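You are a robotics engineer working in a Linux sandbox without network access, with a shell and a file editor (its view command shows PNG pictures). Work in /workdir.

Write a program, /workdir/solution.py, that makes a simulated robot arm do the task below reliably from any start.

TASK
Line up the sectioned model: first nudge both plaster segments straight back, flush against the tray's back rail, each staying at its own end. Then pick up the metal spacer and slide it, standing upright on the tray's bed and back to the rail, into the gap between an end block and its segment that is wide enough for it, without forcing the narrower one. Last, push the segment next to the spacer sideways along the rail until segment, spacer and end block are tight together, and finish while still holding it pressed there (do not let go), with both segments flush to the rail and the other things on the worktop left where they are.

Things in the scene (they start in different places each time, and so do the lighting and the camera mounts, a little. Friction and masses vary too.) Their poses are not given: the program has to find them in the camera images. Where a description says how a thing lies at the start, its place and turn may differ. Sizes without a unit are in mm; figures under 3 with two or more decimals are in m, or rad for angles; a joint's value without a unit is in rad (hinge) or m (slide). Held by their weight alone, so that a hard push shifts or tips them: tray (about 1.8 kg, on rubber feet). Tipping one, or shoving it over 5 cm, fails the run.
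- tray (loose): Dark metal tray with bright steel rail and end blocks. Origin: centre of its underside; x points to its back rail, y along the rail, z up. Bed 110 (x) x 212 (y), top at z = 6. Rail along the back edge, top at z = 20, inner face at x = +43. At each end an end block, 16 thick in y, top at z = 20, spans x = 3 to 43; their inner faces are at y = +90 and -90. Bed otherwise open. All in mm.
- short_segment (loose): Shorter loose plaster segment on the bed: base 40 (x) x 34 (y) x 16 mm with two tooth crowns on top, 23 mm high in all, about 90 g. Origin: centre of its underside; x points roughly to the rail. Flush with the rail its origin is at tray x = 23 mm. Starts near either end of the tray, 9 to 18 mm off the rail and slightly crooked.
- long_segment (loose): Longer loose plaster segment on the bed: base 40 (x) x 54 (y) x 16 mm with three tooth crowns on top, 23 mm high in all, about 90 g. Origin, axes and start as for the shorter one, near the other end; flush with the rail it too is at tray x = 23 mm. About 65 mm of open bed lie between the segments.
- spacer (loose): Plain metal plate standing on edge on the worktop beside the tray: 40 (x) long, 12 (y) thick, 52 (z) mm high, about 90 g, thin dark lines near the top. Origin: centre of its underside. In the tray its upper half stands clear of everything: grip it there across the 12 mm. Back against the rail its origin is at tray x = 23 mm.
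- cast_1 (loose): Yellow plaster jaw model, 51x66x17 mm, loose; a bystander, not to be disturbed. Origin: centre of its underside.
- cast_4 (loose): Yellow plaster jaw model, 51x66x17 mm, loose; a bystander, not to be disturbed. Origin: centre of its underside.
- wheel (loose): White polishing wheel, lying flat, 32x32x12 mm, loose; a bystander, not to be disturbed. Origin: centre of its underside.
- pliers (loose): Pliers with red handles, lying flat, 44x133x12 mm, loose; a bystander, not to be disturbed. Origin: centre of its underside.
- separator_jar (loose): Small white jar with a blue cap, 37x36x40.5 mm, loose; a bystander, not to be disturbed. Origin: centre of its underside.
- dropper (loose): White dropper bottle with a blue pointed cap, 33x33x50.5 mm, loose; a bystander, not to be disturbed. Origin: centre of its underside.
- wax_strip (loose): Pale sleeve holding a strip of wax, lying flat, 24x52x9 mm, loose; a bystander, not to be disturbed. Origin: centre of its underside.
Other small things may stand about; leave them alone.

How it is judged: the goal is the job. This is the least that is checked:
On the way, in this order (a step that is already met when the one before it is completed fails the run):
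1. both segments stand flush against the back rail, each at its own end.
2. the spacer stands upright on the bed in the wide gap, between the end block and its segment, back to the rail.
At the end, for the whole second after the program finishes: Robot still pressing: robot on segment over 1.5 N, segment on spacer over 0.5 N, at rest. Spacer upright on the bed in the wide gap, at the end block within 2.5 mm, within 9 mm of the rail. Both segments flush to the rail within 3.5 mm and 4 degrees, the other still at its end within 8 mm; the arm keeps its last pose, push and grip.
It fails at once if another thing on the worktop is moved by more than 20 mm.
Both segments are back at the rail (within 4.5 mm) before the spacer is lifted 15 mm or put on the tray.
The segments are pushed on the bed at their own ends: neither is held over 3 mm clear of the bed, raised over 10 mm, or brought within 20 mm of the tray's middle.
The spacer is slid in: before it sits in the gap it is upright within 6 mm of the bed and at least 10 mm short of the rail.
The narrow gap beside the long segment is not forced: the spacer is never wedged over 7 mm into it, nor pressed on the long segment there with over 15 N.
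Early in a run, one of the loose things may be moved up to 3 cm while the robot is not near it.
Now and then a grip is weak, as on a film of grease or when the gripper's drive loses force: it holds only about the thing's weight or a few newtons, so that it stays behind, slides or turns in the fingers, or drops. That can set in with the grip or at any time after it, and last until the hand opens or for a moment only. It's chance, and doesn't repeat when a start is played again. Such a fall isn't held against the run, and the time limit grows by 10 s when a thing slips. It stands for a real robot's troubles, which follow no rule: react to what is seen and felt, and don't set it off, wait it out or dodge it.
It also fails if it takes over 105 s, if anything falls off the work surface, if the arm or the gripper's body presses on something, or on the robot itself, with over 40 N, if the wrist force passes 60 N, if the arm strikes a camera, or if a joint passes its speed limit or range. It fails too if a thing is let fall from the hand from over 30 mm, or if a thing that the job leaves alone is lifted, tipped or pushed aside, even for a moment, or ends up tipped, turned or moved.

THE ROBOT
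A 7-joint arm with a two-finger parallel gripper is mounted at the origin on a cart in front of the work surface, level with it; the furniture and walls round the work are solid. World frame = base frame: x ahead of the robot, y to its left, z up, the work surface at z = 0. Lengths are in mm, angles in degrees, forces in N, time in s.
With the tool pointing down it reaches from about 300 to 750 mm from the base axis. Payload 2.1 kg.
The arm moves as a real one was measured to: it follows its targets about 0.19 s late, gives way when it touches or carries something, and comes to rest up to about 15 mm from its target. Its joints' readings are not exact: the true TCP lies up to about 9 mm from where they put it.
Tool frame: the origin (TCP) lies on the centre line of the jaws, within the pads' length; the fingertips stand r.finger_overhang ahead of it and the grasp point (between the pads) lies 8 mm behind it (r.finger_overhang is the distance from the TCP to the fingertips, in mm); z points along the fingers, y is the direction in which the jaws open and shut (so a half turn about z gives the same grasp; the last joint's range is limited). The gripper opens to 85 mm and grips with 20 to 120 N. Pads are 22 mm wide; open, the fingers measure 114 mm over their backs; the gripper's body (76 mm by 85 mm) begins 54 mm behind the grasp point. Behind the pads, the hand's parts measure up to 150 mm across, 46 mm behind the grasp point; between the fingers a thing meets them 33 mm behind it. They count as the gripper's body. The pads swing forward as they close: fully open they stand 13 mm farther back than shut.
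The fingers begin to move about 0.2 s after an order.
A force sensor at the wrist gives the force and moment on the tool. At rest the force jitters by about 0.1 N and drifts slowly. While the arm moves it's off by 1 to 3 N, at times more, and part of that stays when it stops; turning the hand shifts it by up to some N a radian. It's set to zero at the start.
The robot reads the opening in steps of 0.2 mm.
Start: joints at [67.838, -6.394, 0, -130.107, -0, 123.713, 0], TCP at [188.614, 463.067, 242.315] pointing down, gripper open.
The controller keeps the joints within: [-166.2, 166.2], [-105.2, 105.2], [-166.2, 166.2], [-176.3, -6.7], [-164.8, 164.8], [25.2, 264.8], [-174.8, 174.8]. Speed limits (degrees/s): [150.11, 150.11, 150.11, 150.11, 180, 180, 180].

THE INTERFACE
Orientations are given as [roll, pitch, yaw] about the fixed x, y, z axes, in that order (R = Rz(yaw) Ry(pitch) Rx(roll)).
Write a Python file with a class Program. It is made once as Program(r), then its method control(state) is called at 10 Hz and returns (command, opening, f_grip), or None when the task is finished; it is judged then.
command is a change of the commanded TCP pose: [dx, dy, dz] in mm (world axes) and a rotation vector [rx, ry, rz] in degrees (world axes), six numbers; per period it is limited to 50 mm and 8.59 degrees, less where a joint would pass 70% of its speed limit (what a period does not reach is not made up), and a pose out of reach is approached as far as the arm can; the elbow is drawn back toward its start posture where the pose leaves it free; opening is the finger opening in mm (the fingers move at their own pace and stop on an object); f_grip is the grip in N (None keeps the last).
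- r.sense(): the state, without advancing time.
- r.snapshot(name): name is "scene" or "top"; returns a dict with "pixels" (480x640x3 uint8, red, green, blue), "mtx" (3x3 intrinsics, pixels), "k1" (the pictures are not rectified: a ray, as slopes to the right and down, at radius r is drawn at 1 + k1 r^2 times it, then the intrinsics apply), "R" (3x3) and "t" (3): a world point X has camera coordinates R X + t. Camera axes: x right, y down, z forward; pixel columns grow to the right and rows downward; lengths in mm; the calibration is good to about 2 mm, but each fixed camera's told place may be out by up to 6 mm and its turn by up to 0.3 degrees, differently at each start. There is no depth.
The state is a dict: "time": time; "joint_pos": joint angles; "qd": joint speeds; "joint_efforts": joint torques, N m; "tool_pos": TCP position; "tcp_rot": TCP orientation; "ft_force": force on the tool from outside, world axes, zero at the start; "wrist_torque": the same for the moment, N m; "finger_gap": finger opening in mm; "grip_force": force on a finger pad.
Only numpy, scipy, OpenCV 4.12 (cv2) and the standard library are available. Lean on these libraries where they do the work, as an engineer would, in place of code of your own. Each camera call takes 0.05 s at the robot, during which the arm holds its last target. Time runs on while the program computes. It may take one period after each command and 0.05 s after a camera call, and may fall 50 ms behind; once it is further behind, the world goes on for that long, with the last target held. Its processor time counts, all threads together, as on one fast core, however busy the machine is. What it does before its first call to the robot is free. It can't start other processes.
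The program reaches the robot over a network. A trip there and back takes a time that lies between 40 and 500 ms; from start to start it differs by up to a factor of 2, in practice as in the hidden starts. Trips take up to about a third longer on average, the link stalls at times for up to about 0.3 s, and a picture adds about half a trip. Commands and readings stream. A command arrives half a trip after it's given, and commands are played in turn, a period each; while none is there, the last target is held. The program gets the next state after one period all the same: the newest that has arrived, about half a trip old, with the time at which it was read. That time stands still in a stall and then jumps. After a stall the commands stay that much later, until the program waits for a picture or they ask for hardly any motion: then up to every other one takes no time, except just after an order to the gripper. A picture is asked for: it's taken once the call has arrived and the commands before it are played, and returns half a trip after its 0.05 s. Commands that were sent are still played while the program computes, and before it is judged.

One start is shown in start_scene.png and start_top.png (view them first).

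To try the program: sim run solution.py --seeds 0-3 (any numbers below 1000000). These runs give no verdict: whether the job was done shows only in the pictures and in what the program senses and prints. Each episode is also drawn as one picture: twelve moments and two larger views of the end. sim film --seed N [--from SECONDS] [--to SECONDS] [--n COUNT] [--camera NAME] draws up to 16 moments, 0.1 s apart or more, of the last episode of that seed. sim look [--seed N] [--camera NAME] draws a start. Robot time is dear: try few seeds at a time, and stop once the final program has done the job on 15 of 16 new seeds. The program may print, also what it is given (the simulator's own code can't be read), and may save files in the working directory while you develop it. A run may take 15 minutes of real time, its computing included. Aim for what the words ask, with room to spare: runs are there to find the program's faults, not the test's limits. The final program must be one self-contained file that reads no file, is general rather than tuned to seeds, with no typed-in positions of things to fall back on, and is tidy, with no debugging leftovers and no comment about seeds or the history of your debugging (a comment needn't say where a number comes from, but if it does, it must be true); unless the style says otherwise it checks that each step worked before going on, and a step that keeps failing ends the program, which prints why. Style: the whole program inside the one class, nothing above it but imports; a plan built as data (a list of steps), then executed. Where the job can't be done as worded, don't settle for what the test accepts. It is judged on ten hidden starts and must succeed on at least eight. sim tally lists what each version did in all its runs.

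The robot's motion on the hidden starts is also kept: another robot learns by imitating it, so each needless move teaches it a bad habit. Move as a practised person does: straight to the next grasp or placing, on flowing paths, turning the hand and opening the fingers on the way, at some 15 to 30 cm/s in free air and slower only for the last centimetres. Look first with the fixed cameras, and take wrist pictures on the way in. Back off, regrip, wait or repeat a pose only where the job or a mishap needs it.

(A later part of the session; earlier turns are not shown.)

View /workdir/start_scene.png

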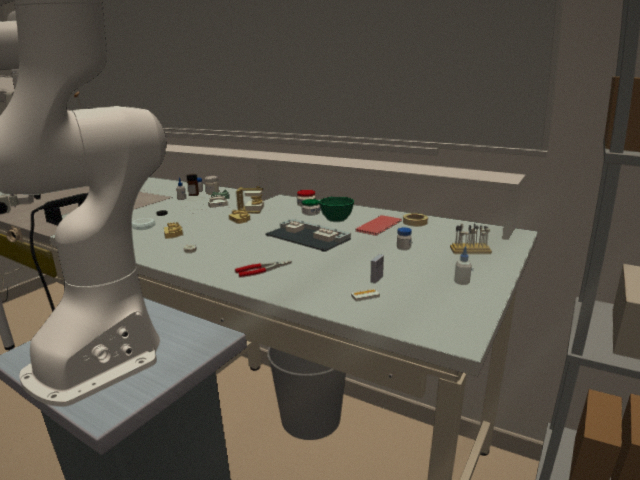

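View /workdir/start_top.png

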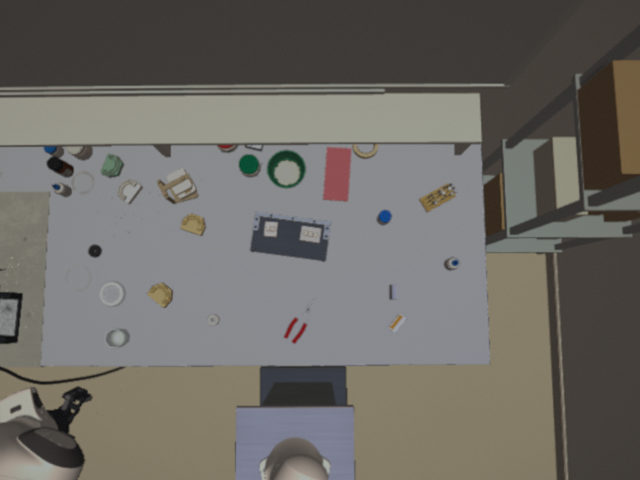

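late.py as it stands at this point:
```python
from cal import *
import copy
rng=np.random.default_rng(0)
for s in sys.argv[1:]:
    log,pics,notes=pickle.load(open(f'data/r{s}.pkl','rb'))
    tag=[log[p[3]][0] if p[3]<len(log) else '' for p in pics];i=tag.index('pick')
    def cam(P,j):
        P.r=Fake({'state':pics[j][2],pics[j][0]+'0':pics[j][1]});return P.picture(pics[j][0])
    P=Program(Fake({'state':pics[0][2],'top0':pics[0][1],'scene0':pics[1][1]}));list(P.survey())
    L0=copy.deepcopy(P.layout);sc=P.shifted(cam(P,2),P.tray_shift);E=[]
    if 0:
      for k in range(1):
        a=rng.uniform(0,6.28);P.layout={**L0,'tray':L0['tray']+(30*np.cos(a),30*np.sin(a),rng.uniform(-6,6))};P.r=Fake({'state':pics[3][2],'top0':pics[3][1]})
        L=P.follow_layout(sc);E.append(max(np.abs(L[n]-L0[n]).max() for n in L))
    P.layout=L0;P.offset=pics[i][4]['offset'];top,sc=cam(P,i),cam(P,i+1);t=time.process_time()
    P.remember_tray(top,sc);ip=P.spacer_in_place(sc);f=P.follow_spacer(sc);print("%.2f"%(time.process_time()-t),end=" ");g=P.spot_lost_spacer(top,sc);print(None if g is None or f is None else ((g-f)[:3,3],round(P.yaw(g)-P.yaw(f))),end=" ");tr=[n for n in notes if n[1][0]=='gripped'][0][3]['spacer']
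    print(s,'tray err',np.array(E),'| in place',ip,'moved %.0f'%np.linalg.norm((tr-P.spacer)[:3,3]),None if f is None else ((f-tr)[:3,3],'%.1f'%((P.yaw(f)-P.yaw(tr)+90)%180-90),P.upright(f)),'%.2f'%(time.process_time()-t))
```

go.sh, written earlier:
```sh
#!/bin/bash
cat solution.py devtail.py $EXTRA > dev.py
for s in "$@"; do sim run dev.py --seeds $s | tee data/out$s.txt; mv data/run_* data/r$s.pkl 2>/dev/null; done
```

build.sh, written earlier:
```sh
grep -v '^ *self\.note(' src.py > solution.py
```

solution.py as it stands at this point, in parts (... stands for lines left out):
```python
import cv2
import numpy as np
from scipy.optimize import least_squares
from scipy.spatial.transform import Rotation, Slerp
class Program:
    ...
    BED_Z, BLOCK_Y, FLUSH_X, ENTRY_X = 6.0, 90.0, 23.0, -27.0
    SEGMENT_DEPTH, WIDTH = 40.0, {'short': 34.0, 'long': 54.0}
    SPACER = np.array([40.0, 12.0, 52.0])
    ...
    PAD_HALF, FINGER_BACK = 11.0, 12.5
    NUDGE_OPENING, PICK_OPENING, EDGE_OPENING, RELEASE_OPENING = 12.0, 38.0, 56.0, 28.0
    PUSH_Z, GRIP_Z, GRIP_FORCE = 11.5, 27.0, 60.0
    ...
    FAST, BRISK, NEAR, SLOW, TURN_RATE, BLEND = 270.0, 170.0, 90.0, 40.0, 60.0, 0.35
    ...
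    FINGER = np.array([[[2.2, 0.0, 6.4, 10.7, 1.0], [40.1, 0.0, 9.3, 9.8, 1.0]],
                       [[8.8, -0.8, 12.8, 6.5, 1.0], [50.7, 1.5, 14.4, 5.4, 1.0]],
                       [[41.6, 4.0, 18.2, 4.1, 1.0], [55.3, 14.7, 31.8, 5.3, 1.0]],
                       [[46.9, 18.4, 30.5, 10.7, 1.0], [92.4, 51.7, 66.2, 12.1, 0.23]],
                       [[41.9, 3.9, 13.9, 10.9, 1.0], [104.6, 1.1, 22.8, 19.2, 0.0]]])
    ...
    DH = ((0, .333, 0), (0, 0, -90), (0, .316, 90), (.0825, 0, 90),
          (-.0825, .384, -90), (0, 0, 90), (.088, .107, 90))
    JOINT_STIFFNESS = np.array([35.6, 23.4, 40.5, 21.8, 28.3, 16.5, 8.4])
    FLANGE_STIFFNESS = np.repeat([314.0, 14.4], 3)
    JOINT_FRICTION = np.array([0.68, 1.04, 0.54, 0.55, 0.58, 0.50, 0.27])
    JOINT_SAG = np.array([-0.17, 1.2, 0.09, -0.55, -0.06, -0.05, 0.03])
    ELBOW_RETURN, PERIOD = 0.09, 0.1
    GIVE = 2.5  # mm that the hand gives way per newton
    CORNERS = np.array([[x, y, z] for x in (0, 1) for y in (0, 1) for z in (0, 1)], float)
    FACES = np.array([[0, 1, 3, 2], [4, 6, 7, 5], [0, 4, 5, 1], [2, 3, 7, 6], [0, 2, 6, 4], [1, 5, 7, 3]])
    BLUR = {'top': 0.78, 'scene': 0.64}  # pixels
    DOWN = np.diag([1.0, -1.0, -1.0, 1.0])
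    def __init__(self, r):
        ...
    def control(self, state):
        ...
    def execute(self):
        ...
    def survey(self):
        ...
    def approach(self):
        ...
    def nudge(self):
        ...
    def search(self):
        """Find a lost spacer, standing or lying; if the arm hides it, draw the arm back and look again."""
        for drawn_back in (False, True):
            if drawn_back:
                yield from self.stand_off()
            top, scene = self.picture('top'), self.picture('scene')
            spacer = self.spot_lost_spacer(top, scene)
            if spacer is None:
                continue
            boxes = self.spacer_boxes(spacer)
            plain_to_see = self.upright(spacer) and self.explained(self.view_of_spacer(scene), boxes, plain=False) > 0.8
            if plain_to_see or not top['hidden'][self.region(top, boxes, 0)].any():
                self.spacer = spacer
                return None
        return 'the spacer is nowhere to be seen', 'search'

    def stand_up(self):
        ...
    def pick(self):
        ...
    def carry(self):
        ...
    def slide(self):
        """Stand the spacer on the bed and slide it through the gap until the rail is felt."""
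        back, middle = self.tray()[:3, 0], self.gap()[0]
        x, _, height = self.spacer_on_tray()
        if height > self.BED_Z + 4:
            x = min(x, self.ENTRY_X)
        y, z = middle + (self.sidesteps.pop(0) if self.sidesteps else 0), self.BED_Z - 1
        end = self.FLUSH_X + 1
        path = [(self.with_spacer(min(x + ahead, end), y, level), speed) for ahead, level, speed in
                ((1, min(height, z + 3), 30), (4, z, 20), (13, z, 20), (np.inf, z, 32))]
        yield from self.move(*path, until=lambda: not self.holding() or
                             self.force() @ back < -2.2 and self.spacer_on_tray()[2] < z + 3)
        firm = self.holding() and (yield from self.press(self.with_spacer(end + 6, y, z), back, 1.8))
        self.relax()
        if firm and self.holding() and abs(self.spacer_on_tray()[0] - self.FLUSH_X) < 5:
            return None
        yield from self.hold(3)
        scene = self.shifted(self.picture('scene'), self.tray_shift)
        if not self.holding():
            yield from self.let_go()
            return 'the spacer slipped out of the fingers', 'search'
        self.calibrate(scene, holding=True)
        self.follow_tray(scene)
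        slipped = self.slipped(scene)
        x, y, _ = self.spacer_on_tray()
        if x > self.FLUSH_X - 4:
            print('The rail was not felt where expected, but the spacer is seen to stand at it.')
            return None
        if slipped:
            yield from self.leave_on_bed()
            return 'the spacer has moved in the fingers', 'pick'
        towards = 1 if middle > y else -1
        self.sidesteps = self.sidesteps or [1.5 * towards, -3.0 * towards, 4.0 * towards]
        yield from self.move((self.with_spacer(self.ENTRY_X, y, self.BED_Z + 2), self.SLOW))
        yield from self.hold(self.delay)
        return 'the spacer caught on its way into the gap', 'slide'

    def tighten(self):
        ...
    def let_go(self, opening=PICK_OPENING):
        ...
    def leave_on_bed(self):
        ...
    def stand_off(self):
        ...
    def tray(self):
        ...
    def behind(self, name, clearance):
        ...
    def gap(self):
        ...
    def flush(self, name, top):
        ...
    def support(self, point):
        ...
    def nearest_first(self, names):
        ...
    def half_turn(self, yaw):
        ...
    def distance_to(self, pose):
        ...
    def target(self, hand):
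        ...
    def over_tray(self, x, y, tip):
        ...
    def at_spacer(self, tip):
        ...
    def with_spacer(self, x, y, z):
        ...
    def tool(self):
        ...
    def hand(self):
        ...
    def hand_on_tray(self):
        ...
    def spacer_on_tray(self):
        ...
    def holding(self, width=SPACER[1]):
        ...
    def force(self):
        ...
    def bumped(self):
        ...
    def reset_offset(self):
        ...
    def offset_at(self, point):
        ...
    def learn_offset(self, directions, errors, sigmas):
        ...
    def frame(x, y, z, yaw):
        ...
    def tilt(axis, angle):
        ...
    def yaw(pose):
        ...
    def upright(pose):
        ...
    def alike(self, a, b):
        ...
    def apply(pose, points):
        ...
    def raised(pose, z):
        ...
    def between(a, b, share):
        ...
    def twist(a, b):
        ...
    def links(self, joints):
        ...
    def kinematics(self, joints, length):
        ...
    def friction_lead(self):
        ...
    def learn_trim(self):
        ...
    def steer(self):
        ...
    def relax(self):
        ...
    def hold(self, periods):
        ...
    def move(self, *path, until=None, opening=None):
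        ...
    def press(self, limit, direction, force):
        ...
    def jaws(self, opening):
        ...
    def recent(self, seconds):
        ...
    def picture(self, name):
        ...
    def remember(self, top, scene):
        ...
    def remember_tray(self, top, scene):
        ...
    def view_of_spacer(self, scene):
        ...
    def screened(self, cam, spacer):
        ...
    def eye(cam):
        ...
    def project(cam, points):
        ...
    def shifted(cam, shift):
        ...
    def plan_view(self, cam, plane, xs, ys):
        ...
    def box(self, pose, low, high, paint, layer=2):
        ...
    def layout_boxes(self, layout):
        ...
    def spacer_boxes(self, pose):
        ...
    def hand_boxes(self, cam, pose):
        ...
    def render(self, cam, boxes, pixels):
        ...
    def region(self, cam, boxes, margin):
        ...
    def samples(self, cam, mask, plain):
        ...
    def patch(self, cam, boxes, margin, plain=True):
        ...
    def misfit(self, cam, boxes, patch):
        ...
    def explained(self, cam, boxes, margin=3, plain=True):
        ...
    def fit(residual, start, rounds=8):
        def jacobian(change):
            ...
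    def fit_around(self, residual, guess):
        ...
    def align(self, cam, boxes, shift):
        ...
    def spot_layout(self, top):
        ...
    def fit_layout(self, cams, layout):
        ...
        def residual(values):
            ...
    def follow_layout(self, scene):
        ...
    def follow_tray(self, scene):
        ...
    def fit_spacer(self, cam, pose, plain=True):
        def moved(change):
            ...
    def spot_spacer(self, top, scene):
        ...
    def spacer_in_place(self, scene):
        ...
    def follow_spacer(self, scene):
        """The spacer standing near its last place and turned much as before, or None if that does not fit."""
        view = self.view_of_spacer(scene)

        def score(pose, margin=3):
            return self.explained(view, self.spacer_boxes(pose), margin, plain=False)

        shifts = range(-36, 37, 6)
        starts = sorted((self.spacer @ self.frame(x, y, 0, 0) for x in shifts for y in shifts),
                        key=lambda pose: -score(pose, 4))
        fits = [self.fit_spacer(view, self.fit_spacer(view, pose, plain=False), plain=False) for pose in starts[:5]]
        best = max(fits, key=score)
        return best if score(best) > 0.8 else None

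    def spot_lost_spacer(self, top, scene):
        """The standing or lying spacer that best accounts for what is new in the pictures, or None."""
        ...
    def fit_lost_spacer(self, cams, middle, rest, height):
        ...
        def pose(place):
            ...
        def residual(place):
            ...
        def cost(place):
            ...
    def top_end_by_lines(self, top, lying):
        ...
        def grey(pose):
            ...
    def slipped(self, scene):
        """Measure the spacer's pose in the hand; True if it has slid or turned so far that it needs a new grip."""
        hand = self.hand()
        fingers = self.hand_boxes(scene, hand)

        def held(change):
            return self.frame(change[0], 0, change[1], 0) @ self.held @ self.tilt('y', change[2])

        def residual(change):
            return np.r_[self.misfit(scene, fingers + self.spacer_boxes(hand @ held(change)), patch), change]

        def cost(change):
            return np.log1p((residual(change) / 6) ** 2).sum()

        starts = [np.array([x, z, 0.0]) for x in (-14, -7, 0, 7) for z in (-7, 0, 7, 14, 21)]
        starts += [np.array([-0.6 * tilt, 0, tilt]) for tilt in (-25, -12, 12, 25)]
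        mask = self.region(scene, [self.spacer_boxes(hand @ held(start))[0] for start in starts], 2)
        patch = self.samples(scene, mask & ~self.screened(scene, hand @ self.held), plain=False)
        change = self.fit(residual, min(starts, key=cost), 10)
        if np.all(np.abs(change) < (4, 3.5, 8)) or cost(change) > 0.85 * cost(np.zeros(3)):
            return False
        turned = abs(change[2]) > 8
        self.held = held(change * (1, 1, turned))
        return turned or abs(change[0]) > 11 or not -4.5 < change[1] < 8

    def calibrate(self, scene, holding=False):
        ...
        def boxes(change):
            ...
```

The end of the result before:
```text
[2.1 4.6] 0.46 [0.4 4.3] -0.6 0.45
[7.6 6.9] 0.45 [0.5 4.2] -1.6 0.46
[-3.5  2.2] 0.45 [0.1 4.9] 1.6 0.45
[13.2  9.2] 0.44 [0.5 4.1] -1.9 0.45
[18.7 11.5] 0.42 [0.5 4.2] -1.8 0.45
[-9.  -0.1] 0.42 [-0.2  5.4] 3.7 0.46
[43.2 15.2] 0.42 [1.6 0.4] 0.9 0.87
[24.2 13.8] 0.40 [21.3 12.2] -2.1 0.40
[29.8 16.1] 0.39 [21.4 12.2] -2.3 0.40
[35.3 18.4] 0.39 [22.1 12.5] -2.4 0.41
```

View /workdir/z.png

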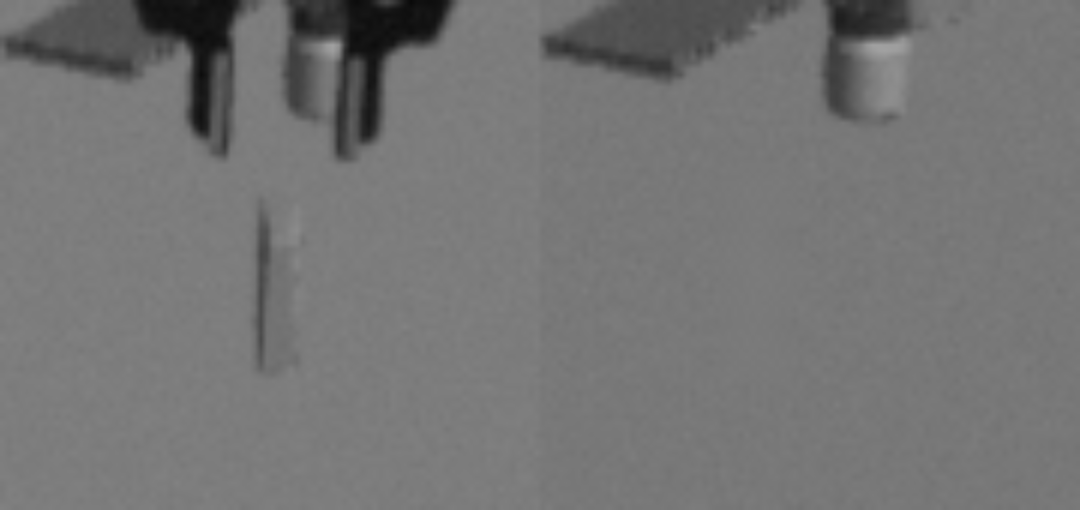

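```bash
cd /workdir && python - <<'E'
s=open('src.py').read()
def rep(a,b):
    global s
    assert s.count(a)==1,a
    s=s.replace(a,b)
rep("""        shifts = range(-36, 37, 6)
        starts = sorted((self.spacer @ self.frame(x, y, 0, 0) for x in shifts for y in shifts),
                        key=lambda pose: -score(pose, 4))
""","""        sight = self.spacer[:3, 3] - self.eye(view)
        axes = self.frame(0, 0, 0, np.degrees(np.arctan2(sight[1], sight[0])))
        starts = [self.frame(*self.apply(axes, (depth, across, 0)), 0) @ self.spacer
                  for depth in range(-36, 37, 12) for across in range(-36, 37, 2)]
        starts.sort(key=lambda pose: -score(pose, 4))
""")
rep("""            spacer = self.spot_lost_spacer(top, scene)
            if spacer is None:
""","""            spacer = self.spot_lost_spacer(top, scene)
            if spacer is None and drawn_back:
                spacer = self.spot_spacer(top, self.shifted(scene, self.spacer_shift))
            if spacer is None:
""")
open('src.py','w').write(s)
E
sh build.sh
export OMP_NUM_THREADS=1 OPENBLAS_NUM_THREADS=1;python late.py 0 1 2 3 4 5 6 7 8 9 10 20 100 101 102 103 201 204 307
```

```text
0.29 (array([0., 0., 0.]), 0) 0 tray err [] | in place False moved 17 (array([-0.9, -0.4,  0. ]), '0.5', np.True_) 0.37
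0.29 (array([-5.4,  2.3,  0. ]), -19) 1 tray err [] | in place False moved 25 (array([-0.4,  0. ,  0. ]), '3.3', np.True_) 0.39
0.29 (array([0.1, 0. , 0. ]), 0) 2 tray err [] | in place False moved 18 (array([0.6, 0.1, 0. ]), '-0.6', np.True_) 0.37
0.29 (array([-0., -0.,  0.]), 0) 3 tray err [] | in place False moved 22 (array([0.7, 0.3, 0. ]), '2.5', np.True_) 0.40
0.28 (array([0., 0., 0.]), 0) 4 tray err [] | in place False moved 20 (array([0.8, 0.1, 0. ]), '-1.5', np.True_) 0.37
0.31 (array([-0.,  0.,  0.]), 0) 5 tray err [] | in place False moved 32 (array([2. , 0.1, 0. ]), '1.7', np.True_) 0.42
0.30 (array([-0.1, -0. ,  0. ]), 0) 6 tray err [] | in place False moved 24 (array([0.7, 0.4, 0. ]), '2.7', np.True_) 0.39
0.30 (array([-0., -0.,  0.]), 0) 7 tray err [] | in place False moved 16 (array([0.1, 0.3, 0. ]), '-0.7', np.True_) 0.39
0.30 (array([-0., -0.,  0.]), 0) 8 tray err [] | in place False moved 15 (array([0.7, 0. , 0. ]), '1.4', np.True_) 0.40
0.30 (array([-0., -0.,  0.]), 0) 9 tray err [] | in place False moved 20 (array([0.8, 0.3, 0. ]), '2.0', np.True_) 0.40
0.30 (array([ 0., -0.,  0.]), 0) 10 tray err [] | in place False moved 21 (array([0.5, 0.3, 0. ]), '0.3', np.True_) 0.40
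0.30 (array([0.9, 0.3, 0. ]), 0) 20 tray err [] | in place False moved 23 (array([1.8, 0.5, 0. ]), '1.0', np.True_) 0.39
0.30 (array([0., 0., 0.]), 0) 100 tray err [] | in place False moved 23 (array([-0.1, -0. ,  0. ]), '-0.0', np.True_) 0.39
0.30 (array([-0., -0.,  0.]), 0) 101 tray err [] | in place False moved 24 (array([0.8, 0. , 0. ]), '3.0', np.True_) 0.40
0.30 (array([-1.2,  2.4,  0. ]), 8) 102 tray err [] | in place False moved 23 (array([ 0.1, -0. ,  0. ]), '0.0', np.True_) 0.40
0.30 (array([-0., -0.,  0.]), 0) 103 tray err [] | in place False moved 17 (array([ 0.2, -0.2,  0. ]), '2.1', np.True_) 0.40
0.30 (array([-0., -0.,  0.]), 0) 201 tray err [] | in place False moved 22 (array([ 0., -0.,  0.]), '-0.0', np.True_) 0.40
0.29 (array([-0.2, -0.1,  0. ]), 0) 204 tray err [] | in place False moved 26 (array([-0.1, -0.2,  0. ]), '-0.6', np.True_) 0.54
0.28 (array([1.1, 0.5, 0. ]), 0) 307 tray err [] | in place False moved 31 (array([2.4, 0.1, 0. ]), '-57.7', np.True_) 0.67
```

```bash
cd /workdir && cp data/r307.pkl data/r307_old.pkl; cat > f_wrong.py <<'E'

_B2 = Program
class Program(_B2):
    def follow_spacer(s, scene):
        p = super().follow_spacer(scene)
        if p is not None and not hasattr(s, '_once'):
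            s._once = 1
            return p @ s.frame(-2, 0, 0, 58)
        return p
E
./go.sh 307; EXTRA=f_wrong.py ./go.sh 307
```

```text
seed 307: ran (27.56 s, 1.07 s of it while the program computed)
  peaks (forces smoothed over 0.04 s; joint_speed as a share of its limit): {'wrist_N': 5.19, 'joint_speed': 0.17}
  printed:
    0.0 STEP survey
    0.3 picture top [-0. -0.  0.] [0. 0. 0.]
    0.6 picture scene [0. 0. 0.] [0. 0. 0.]
    0.6 layout {'tray': '[615.4 109.4  11.5]', 'long': '[ 6.6 54.4  2.7]', 'short': '[  6.6 -55.7   3.3]'} [ 430.9 -277.7    0. ] -7.69 [-0.8  5.2] [1.4 6.4]
    0.6 STEP approach
    4.2 picture scene [-0.1  0.3  1.3] [0. 0. 0.]
    4.2 hand seen [-9.8  2.1] 7.13 37.46
    4.2 offset [-3.7  9.7  1.1]
    4.2 tray explained 0.98
    4.2 spacer change 0.94 [ 0.2 -0. ] 1.35
    4.2 STEP nudge
    6.4 nudged long True 3.93 [-11.9  54.8  13. ] [-2.3 -0.6  1.7]
    9.2 nudged short True -0.06 [ -7.9 -54.7  13. ] [-2.4 -0.3  1.6]
    9.2 STEP pick
    12.0 picture top [ 0.3  0.4 -0. ] [ 0.3  0.3 -1.2]
    12.3 picture scene [ 0. -0.  0.] [ 0.3  0.3 -1.2]
    12.3 hand seen [-2.7  0.6] 8.32 43.44
    12.3 offset [ 3.6 13.   0.5]
    12.3 spacer change 0.10 [ 0.2 -0.2] -0.23
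    12.3 followed 0.93 [-12.4 -27.3] 1.47
    12.3 layout {'tray': '[615.3 109.5  11.5]', 'long': '[22.9 52.9  0.1]', 'short': '[ 22.6 -56.1  -0.2]'} ['-81.56', '16.88']
    15.4 gripped 10.97 61.30 [ 1.8  0.4 -0.6]
    15.4 STEP carry
    19.0 picture scene [ 0.2  1.  -2.3] [ 0.5  0.3 -1.3]
    19.0 hand seen [0.5 0.4] 6.20 40.84
    19.0 offset [ 1.  13.   0.4]
    19.0 in hand [-4.3 -1.8  2.2] 326.85 390.38
    19.0 STEP slide
    22.0 slid True [ 18.9 -81.8   7.5] -81.56 [-3.5 -0.5  4.3]
    22.0 STEP tighten
    25.8 tight True 0.27 [ 23.  -31.8   9.3] [-0.5  3.6  0.6]
    Done: pressing with 3.6 N, +0.3 mm from where a tight row is expected to stop the hand.
    26.2 picture scene [-1.4  8.7 -2.2] [ 0.7 -0.3 -2.9]
    26.2 final force [-0.5  3.4  0.7]
seed 307 drawn, picture: /workdir/pics/film_68_307.png
1 run
seed 307: ran (39.07 s, 2.02 s of it while the program computed)
  peaks (forces smoothed over 0.04 s; joint_speed as a share of its limit): {'wrist_N': 10.32, 'joint_speed': 0.34}
  printed:
    0.0 STEP survey
    0.3 picture top [-0. -0.  0.] [0. 0. 0.]
    0.6 picture scene [0. 0. 0.] [0. 0. 0.]
    0.6 layout {'tray': '[615.4 109.4  11.5]', 'long': '[ 6.6 54.4  2.7]', 'short': '[  6.6 -55.7   3.3]'} [ 430.9 -277.7    0. ] -7.69 [-0.8  5.2] [1.4 6.4]
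    0.6 STEP approach
    4.2 picture scene [-0.1  0.3  1.3] [0. 0. 0.]
    4.2 hand seen [-9.9  2.1] 7.11 37.48
    4.2 offset [-3.7  9.7  1. ]
    4.2 tray explained 0.98
    4.2 spacer change 0.94 [ 0.  -0.1] 1.11
    4.2 STEP nudge
    6.4 nudged long True 3.95 [-12.   54.8  13. ] [-2.  -0.5  2. ]
    9.2 nudged short True -0.06 [ -7.9 -54.7  13. ] [-2.1 -0.1  1.7]
    9.2 STEP pick
    12.0 picture top [ 0.3  0.3 -0. ] [ 0.3  0.3 -1.1]
    12.3 picture scene [ 0.  0. -0.] [ 0.3  0.3 -1.1]
    12.3 hand seen [-2.7  0.7] 8.19 43.32
    12.3 offset [ 3.6 13.1  0.5]
    12.3 spacer change 0.10 [ 0.1 -0.1] 0.21
    12.3 followed 0.93 [-12.4 -27.2] 1.52
    12.3 layout {'tray': '[615.3 109.5  11.5]', 'long': '[22.9 52.9  0.1]', 'short': '[ 22.6 -56.1  -0.2]'} ['-81.57', '16.85']
    15.0 gripped 38.09 4.34 [ 6.9 -3.2 21.2]
    Step 'pick': the fingers did not close on the spacer; going on from 'pick'.
    15.8 STEP pick
    16.9 picture top [ 0.7  2.2 -0.3] [-0.6  0.4 -0.9]
    17.2 picture scene [-0.  0. -0.] [-0.6  0.4 -0.9]
    17.2 hand seen [ 0.5 -0.1] 9.66 45.55
    17.2 offset [ 3.9 12.8  0.5]
    17.2 spacer change 0.70 [11.1  0.3] -9.90
    17.2 followed 0.70 [11.2  0. ] -10.84
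    Step 'pick': the spacer is not where it stood; going on from 'search'.
    17.2 STEP search
    18.0 picture top [-0. -0. -0.] [-0.6  0.4 -0.9]
    18.3 picture scene [-0. -0. -0.] [-0.6  0.4 -0.9]
    20.8 picture top [0.3 0.6 1.6] [-0.6  0.4 -0.9]
    21.1 picture scene [-0.1 -0.1 -1.7] [-0.6  0.4 -0.9]
    21.1 lost candidate [ 419.  -308.9    2.3] 0.00 52.00 582828.75 0.95
    21.1 lost candidate [ 455.  -292.9  127.5] 0.00 12.00 174594.08 0.31
    21.1 lost candidate [ 389.9 -259.4  -45.2] 0.00 52.00 73844.88 0.52
    21.1 lost candidate [ 413.3 -248.9   61.1] 0.00 12.00 43584.21 0.78
    21.1 lost candidate [ 343.8 -171.7  -33.6] 0.00 52.00 84813.34 0.86
    21.1 lost candidate [ 389.9 -145.1  -87.9] 0.00 12.00 44616.84 0.87
    21.1 found [ 419.  -308.9    0. ] [  0.   0. 100.]
    21.1 STEP stand up
    21.1 STEP pick
    24.0 picture top [ 1.1  1.5 -0.7] [-0.6  0.4 -0.9]
    24.4 picture scene [ 0.3 -0.2  0.3] [-0.6  0.4 -0.9]
    24.4 hand seen [0.  0.1] 8.69 44.38
    24.4 offset [ 3.9 12.8  0.5]
    24.4 spacer change 0.94 [-0.6 -0.3] 0.11
    24.4 layout {'tray': '[615.3 109.4  11.5]', 'long': '[22.9 52.9  0.1]', 'short': '[ 22.6 -56.1  -0.2]'} ['-81.56', '16.88']
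    26.6 gripped 10.76 61.11 [ 0.6 -0.2 -0. ]
    26.6 STEP carry
    29.9 picture scene [-1.1  0.7 -2. ] [-0.8  0.2 -0.9]
    29.9 hand seen [-0.1  0.5] 6.60 40.05
    29.9 offset [ 0.9 13.5  0.3]
    29.9 in hand [-3.4 -1.3  2.8] 306.66 346.57
    29.9 STEP slide
    33.4 slid True [ 23.7 -81.8   5.8] -81.56 [-2.2 -0.3  1.9]
    33.4 STEP tighten
    37.3 tight True 0.35 [ 22.1 -31.8  11.5] [-0.6  3.7  1. ]
    Done: pressing with 3.7 N, +0.3 mm from where a tight row is expected to stop the hand.
    37.7 picture scene [-2.2  8.5  0. ] [ 0.1 -0.4 -1. ]
    37.7 final force [-0.6  3.7  0.9]
seed 307 drawn, picture: /workdir/pics/film_69_307.png
1 run
```

```bash
cd /workdir && grep -H -E "in hand|slid " data/out*.txt | cut -c6- 
```

```text
out0.txt:    21.0 slid True [ 31.4 -81.7   6.8] -80.97 [-2.8  0.4  2.4]
out1.txt:    17.4 in hand [-3.9 -1.2  2.9] 323.96 353.27
out1.txt:    20.1 slid True [ 24.1 -81.1   6.1] -81.17 [-2.3 -0.2  2.5]
out10.txt:    17.7 in hand [ 0.3 -1.3 -2. ] 340.05 376.20
out10.txt:    20.9 slid True [ 24.6 -79.4   5.8] -79.80 [-2.4  0.5  1.3]
out100.txt:    18.5 in hand [-5.3  0.6  2. ] 366.08 741.43
out101.txt:    18.3 in hand [-0.9 -0.3 -0.2] 397.45 403.06
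out101.txt:    21.4 slid True [ 22.6 -81.2   5.9] -81.09 [-1.8  0.   1.8]
out102.txt:    18.0 in hand [-0.7 -0.6  0. ] 340.27 356.11
out102.txt:    21.3 slid True [ 23.  -80.5   6. ] -80.85 [-2.3  0.1  2. ]
out103.txt:    19.3 in hand [-0.4 -0.7  0.2] 323.08 345.35
out103.txt:    23.4 slid False [31.4 80.9  5.7] 80.92 [-0.9 -1.1  0.6]
out103.txt:    24.2 in hand [-10.9  -2.4   4.7] 296.07 552.92
out2.txt:    17.6 in hand [-1.8  0.1 -0.9] 339.02 385.58
out2.txt:    20.8 slid True [ 23.6 -79.9   6.7] -79.66 [-1.9  0.7  2.3]
out20.txt:    20.0 in hand [-3.8 -3.1  1. ] 449.08 602.50
out20.txt:    23.7 slid True [25.  80.3  5. ] 80.31 [-2.1 -0.1  0.7]
out201.txt:    20.2 in hand [-3.  -2.6 -1.1] 344.39 471.53
out201.txt:    25.6 slid True [26.  79.4  7.6] 80.74 [-2.2 -0.6  2.9]
out204.txt:    19.4 in hand [-3.1 -1.1  0.3] 375.82 426.51
out204.txt:    22.7 slid True [25.  81.9  6. ] 81.75 [-1.8  0.1  2.1]
out3.txt:    42.9 in hand [-1.1 -0.7 -0.7] 341.86 351.11
out3.txt:    46.4 slid False [ 28.2 -80.2   6. ] -80.06 [-1.3  0.2  1.8]
out3.txt:    47.1 in hand [-9.4 -2.5  4.2] 291.54 510.79
out307.txt:    29.9 in hand [-3.4 -1.3  2.8] 306.66 346.57
out307.txt:    33.4 slid True [ 23.7 -81.8   5.8] -81.56 [-2.2 -0.3  1.9]
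out4.txt:    25.1 in hand [-0.9 13.  -0.1] 301.03 488.90
out4.txt:    35.4 slid True [ 24.6 -81.4   5.9] -81.61 [-2.2  0.2  1.2]
out5.txt:    18.6 in hand [ 1.2 -0.3  2.4] 351.39 410.58
out5.txt:    21.6 slid True [20.5 81.8  6.3] 81.47 [-2.   0.2  1.1]
out6.txt:    18.6 in hand [-1.6  0.3 -0.3] 281.27 317.54
out6.txt:    20.5 slid True [-15.5  81.1   6.5] 81.55 [-7.6  0.2  4.3]
out6.txt:    21.3 in hand [2.3 2.3 3.3] 361.65 448.92
out6.txt:    25.6 slid True [24.8 83.1  6.3] 83.05 [-2.1  0.2  2. ]
out7.txt:    19.1 in hand [-20.8  -6.   21.5] 339.37 951.42
out7.txt:    28.5 slid True [ 19.5 -82.4   6.1] -82.47 [-2.2  0.2  1.3]
out8.txt:    18.4 in hand [-1.3 -0.1 -0.2] 280.21 302.28
out8.txt:    21.2 slid True [24.5 81.3  6. ] 81.26 [-2.1 -0.7  1.6]
out9.txt:    45.8 in hand [-1.2 -0.3 -0.5] 291.71 311.23
out9.txt:    49.0 slid True [23.9 79.6  6.2] 79.81 [-2.5 -0.7  2.3]
```

```bash
cd /workdir && python - <<'E'
s=open('src.py').read()
def rep(a,b):
    global s
    assert s.count(a)==1,a
    s=s.replace(a,b)
rep("np.abs(change) < (4, 3.5, 8)","np.abs(change) < (6, 4, 8)")
rep("abs(self.spacer_on_tray()[0] - self.FLUSH_X) < 5:","-6.5 < self.spacer_on_tray()[0] - self.FLUSH_X < 5:")
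open('src.py','w').write(s)
E
sh build.sh; awk 'length>120' solution.py; grep -n "note" solution.py; cat f_drop.py; sim run solution.py --seeds 400-403
```

```text
    AT, FOR, OPEN = 8, 4, 22
    def steer(s, touching=False):
        out = super().steer(touching)
        if s._tag == 'carry':
            s._n = getattr(s, '_n', 0) + 1
            if s.AT <= s._n < s.AT + s.FOR: return out[0], s.OPEN, out[2]
        return out
seed 400: ran (27.0 s, 0.97 s of it while the program computed)
  peaks (forces smoothed over 0.04 s; joint_speed as a share of its limit): {'wrist_N': 5.22, 'joint_speed': 0.38}
  printed:
    Done: pressing with 5.2 N, -2.4 mm from where a tight row is expected to stop the hand.
seed 401: ran (28.8 s, 1.32 s of it while the program computed)
  peaks (forces smoothed over 0.04 s; joint_speed as a share of its limit): {'wrist_N': 5.1, 'joint_speed': 0.17}
  printed:
    Step 'survey': something may have moved between the two pictures; going on from 'survey'.
    Done: pressing with 4.5 N, -1.1 mm from where a tight row is expected to stop the hand.
seed 402: ran (30.25 s, 0.92 s of it while the program computed)
  peaks (forces smoothed over 0.04 s; joint_speed as a share of its limit): {'wrist_N': 4.01, 'joint_speed': 0.27}
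  printed:
    Done: pressing with 3.7 N, +1.6 mm from where a tight row is expected to stop the hand.
seed 403: ran (29.22 s, 0.88 s of it while the program computed)
  peaks (forces smoothed over 0.04 s; joint_speed as a share of its limit): {'wrist_N': 5.23, 'joint_speed': 0.15}
  printed:
    Done: pressing with 5.0 N, +0.8 mm from where a tight row is expected to stop the hand.
seed 400 drawn, picture: /workdir/pics/film_73_400.png
seed 401 drawn, picture: /workdir/pics/film_73_401.png
seed 402 drawn, picture: /workdir/pics/film_73_402.png
seed 403 drawn, picture: /workdir/pics/film_73_403.png
4 run
```

View /workdir/pics/film_73_400.png

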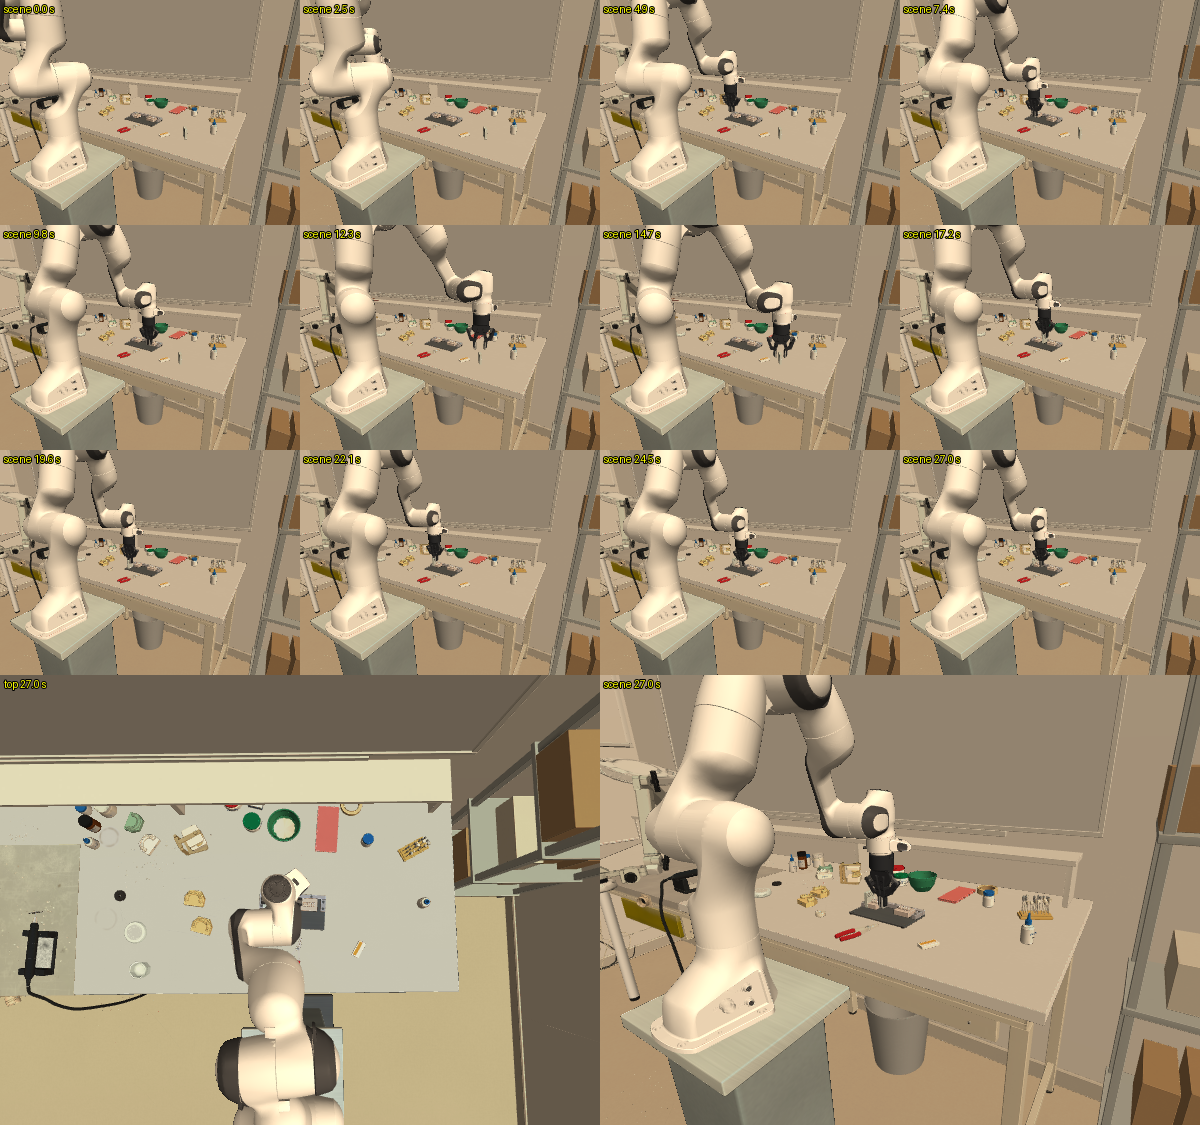

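```bash
cd /workdir && sim run solution.py --seeds 404-407; sim run solution.py --seeds 408-411
```

```text
seed 404: ran (27.33 s, 1.08 s of it while the program computed)
  peaks (forces smoothed over 0.04 s; joint_speed as a share of its limit): {'wrist_N': 5.21, 'joint_speed': 0.18}
  printed:
    Done: pressing with 4.9 N, -0.5 mm from where a tight row is expected to stop the hand.
seed 405: ran (29.31 s, 1.06 s of it while the program computed)
  peaks (forces smoothed over 0.04 s; joint_speed as a share of its limit): {'wrist_N': 4.54, 'joint_speed': 0.16}
  printed:
    Done: pressing with 4.2 N, -1.3 mm from where a tight row is expected to stop the hand.
seed 406: ran (27.72 s, 1.28 s of it while the program computed)
  peaks (forces smoothed over 0.04 s; joint_speed as a share of its limit): {'wrist_N': 5.1, 'joint_speed': 0.17}
  printed:
    Done: pressing with 5.2 N, -1.8 mm from where a tight row is expected to stop the hand.
seed 407: ran (29.18 s, 1.15 s of it while the program computed)
  peaks (forces smoothed over 0.04 s; joint_speed as a share of its limit): {'wrist_N': 4.96, 'joint_speed': 0.16}
  printed:
    Done: pressing with 5.0 N, +0.0 mm from where a tight row is expected to stop the hand.
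seed 404 drawn, picture: /workdir/pics/film_77_404.png
seed 405 drawn, picture: /workdir/pics/film_77_405.png
seed 406 drawn, picture: /workdir/pics/film_77_406.png
seed 407 drawn, picture: /workdir/pics/film_77_407.png
4 run
seed 408: ran (26.02 s, 0.92 s of it while the program computed)
  peaks (forces smoothed over 0.04 s; joint_speed as a share of its limit): {'wrist_N': 4.87, 'joint_speed': 0.3}
  printed:
    Done: pressing with 4.3 N, +1.0 mm from where a tight row is expected to stop the hand.
seed 409: ran (27.56 s, 1.22 s of it while the program computed)
  peaks (forces smoothed over 0.04 s; joint_speed as a share of its limit): {'wrist_N': 3.89, 'joint_speed': 0.14}
  printed:
    Done: pressing with 3.7 N, +1.2 mm from where a tight row is expected to stop the hand.
seed 410: ran (37.63 s, 1.19 s of it while the program computed)
  peaks (forces smoothed over 0.04 s; joint_speed as a share of its limit): {'wrist_N': 5.08, 'joint_speed': 0.16}
  printed:
    Step 'carry': the spacer has moved in the fingers; going on from 'pick'.
    Done: pressing with 5.2 N, -0.7 mm from where a tight row is expected to stop the hand.
seed 411: ran (31.0 s, 0.91 s of it while the program computed)
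  peaks (forces smoothed over 0.04 s; joint_speed as a share of its limit): {'wrist_N': 4.26, 'joint_speed': 0.16}
  printed:
    Done: pressing with 4.0 N, +0.7 mm from where a tight row is expected to stop the hand.
seed 408 drawn, picture: /workdir/pics/film_81_408.png
seed 409 drawn, picture: /workdir/pics/film_81_409.png
seed 410 drawn, picture: /workdir/pics/film_81_410.png
seed 411 drawn, picture: /workdir/pics/film_81_411.png
4 run
```

```bash
cd /workdir && sim run solution.py --seeds 412-415; cat > crops.py <<'E'
import cv2,glob,numpy as np,sys
out=[]
for s in sys.argv[1:]:
    im=cv2.imread(sorted(glob.glob(f'pics/film_*_{s}.png'))[-1])[675:,600:]
    sub=im[190:275,220:370].astype(int);d=(sub.max(2)<95).astype(np.uint8);d[:30]=0
    d=cv2.morphologyEx(d,cv2.MORPH_OPEN,np.ones((2,9)))
    v,u=np.argwhere(d).mean(0).astype(int)+(190,220)
    c=cv2.resize(im[v-42:v+20,u-48:u+48],None,fx=4.5,fy=4.5,interpolation=cv2.INTER_CUBIC);cv2.putText(c,s,(5,20),0,.7,(0,0,255),2);out.append(c)
cv2.imwrite('e.png',cv2.vconcat([cv2.hconcat(out[i:i+4]) for i in range(0,len(out),4)]))
E
python crops.py $(seq 400 415); sim tally | tail -4
```

View /workdir/e.png

```text
seed 412: ran (29.19 s, 0.95 s of it while the program computed)
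  peaks (forces smoothed over 0.04 s; joint_speed as a share of its limit): {'wrist_N': 3.82, 'joint_speed': 0.15}
  printed:
    Done: pressing with 3.4 N, +1.6 mm from where a tight row is expected to stop the hand.
seed 413: ran (25.81 s, 0.82 s of it while the program computed)
  peaks (forces smoothed over 0.04 s; joint_speed as a share of its limit): {'wrist_N': 4.45, 'joint_speed': 0.28}
  printed:
    Done: pressing with 3.7 N, +1.2 mm from where a tight row is expected to stop the hand.
seed 414: ran (27.2 s, 1.24 s of it while the program computed)
  peaks (forces smoothed over 0.04 s; joint_speed as a share of its limit): {'wrist_N': 5.24, 'joint_speed': 0.17}
  printed:
    Done: pressing with 5.1 N, -0.4 mm from where a tight row is expected to stop the hand.
seed 415: ran (25.99 s, 1.03 s of it while the program computed)
  peaks (forces smoothed over 0.04 s; joint_speed as a share of its limit): {'wrist_N': 4.21, 'joint_speed': 0.19}
  printed:
    Done: pressing with 4.0 N, -0.0 mm from where a tight row is expected to stop the hand.
seed 412 drawn, picture: /workdir/pics/film_85_412.png
seed 413 drawn, picture: /workdir/pics/film_85_413.png
seed 414 drawn, picture: /workdir/pics/film_85_414.png
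seed 415 drawn, picture: /workdir/pics/film_85_415.png
4 run
version 19, dev.py: 1 runs, on seeds 307; peak wrist force 19 N, highest fall 3 mm, largest shift of a thing to be left alone 0 mm
version 20, dev.py: 1 runs, on seeds 307; peak wrist force 5 N, highest fall 0 mm, largest shift of a thing to be left alone 0 mm
version 21, dev.py: 1 runs, on seeds 307; peak wrist force 10 N, highest fall 0 mm, largest shift of a thing to be left alone 0 mm
version 22, solution.py as it stands: 16 runs, on seeds 400-415; peak wrist force 5 N, highest fall 0 mm, largest shift of a thing to be left alone 0 mm
```

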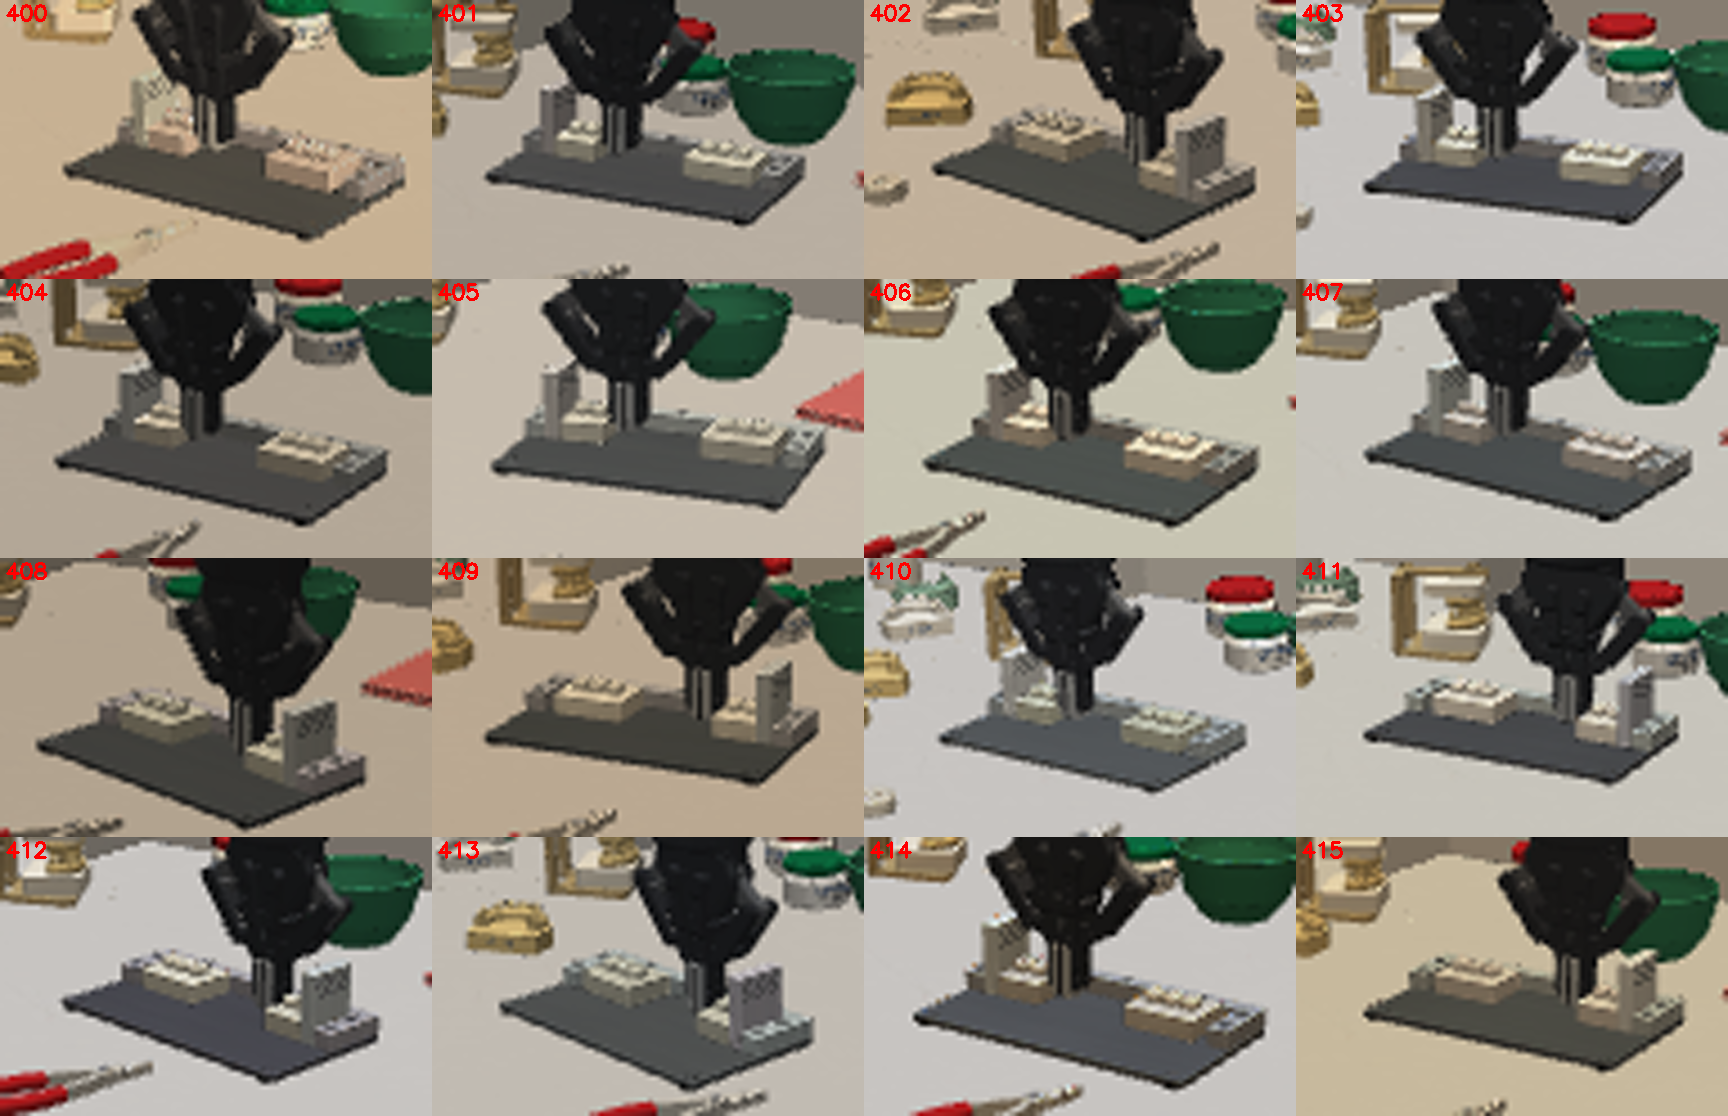

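```bash
cd /workdir && sim film --seed 410 --from 15 --to 30 --n 16 --camera scene; awk 'length>120' solution.py | wc -l; grep -n -i -E "note|seed|debug|pickle|open\(" solution.py; head -8 solution.py; wc -l solution.py; python - <<'E'
import re
s=open('/workdir/solution.py').read()
for n in re.findall(r'def (\w+)',s)+re.findall(r'\b([A-Z][A-Z_]{2,})\b',s):
    if len(re.findall(r'\b'+n+r'\b',s))<2: print('once',n)
E
sim tally | head -20
```

```text
picture: /workdir/pics/part_2_410.png
0
import cv2
import numpy as np
from scipy.optimize import least_squares
from scipy.spatial.transform import Rotation, Slerp


class Program:
    """Lines up the sectioned model: nudge both segments back, slide the spacer in, press all tight.
1058 solution.py
once __init__
once control
once INPAINT_TELEA
once INTER_LINEAR
once MORPH_ELLIPSE
once RETR_EXTERNAL
once CHAIN_APPROX_SIMPLE
once THRESH_OTSU
once MORPH_OPEN
once RETR_LIST
once CHAIN_APPROX_NONE
versions 1-10: 38 runs
version 11, dev.py: 1 runs, on seeds 9; peak wrist force 6 N, highest fall 12 mm, largest shift of a thing to be left alone 0 mm
version 12, dev.py: 1 runs, on seeds 7; peak wrist force 5 N, highest fall 0 mm, largest shift of a thing to be left alone 0 mm
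version 13, solution.py: 4 runs, on seeds 100-103; peak wrist force 8 N, highest fall 0 mm, largest shift of a thing to be left alone 0 mm
version 14, dev.py: 3 runs, on seeds 100-102; peak wrist force 8 N, highest fall 0 mm, largest shift of a thing to be left alone 0 mm
version 15, dev.py: 3 runs, on seeds 101-103; peak wrist force 5 N, highest fall 0 mm, largest shift of a thing to be left alone 0 mm
version 16, solution.py: 6 runs, on seeds 200-205; peak wrist force 6 N, highest fall 0 mm, largest shift of a thing to be left alone 0 mm
version 17, dev.py: 2 runs, on seeds 201,204; peak wrist force 6 N, highest fall 0 mm, largest shift of a thing to be left alone 0 mm
version 18, solution.py: 8 runs, on seeds 300-307; peak wrist force 34 N, highest fall 4 mm, largest shift of a thing to be left alone 0 mm
version 19, dev.py: 1 runs, on seeds 307; peak wrist force 19 N, highest fall 3 mm, largest shift of a thing to be left alone 0 mm
version 20, dev.py: 1 runs, on seeds 307; peak wrist force 5 N, highest fall 0 mm, largest shift of a thing to be left alone 0 mm
version 21, dev.py: 1 runs, on seeds 307; peak wrist force 10 N, highest fall 0 mm, largest shift of a thing to be left alone 0 mm
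version 22, solution.py as it stands: 16 runs, on seeds 400-415; peak wrist force 5 N, highest fall 0 mm, largest shift of a thing to be left alone 0 mm
```

View /workdir/pics/part_2_410.png

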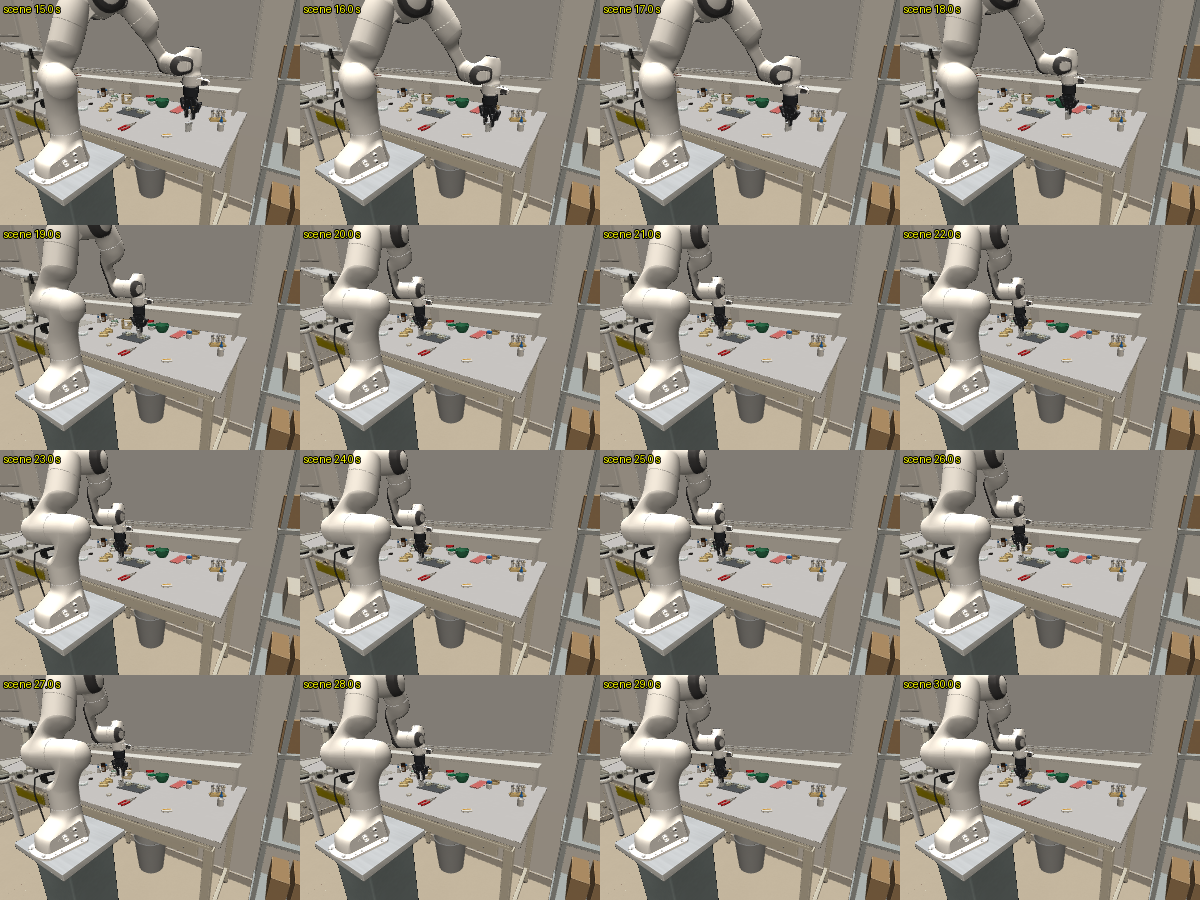

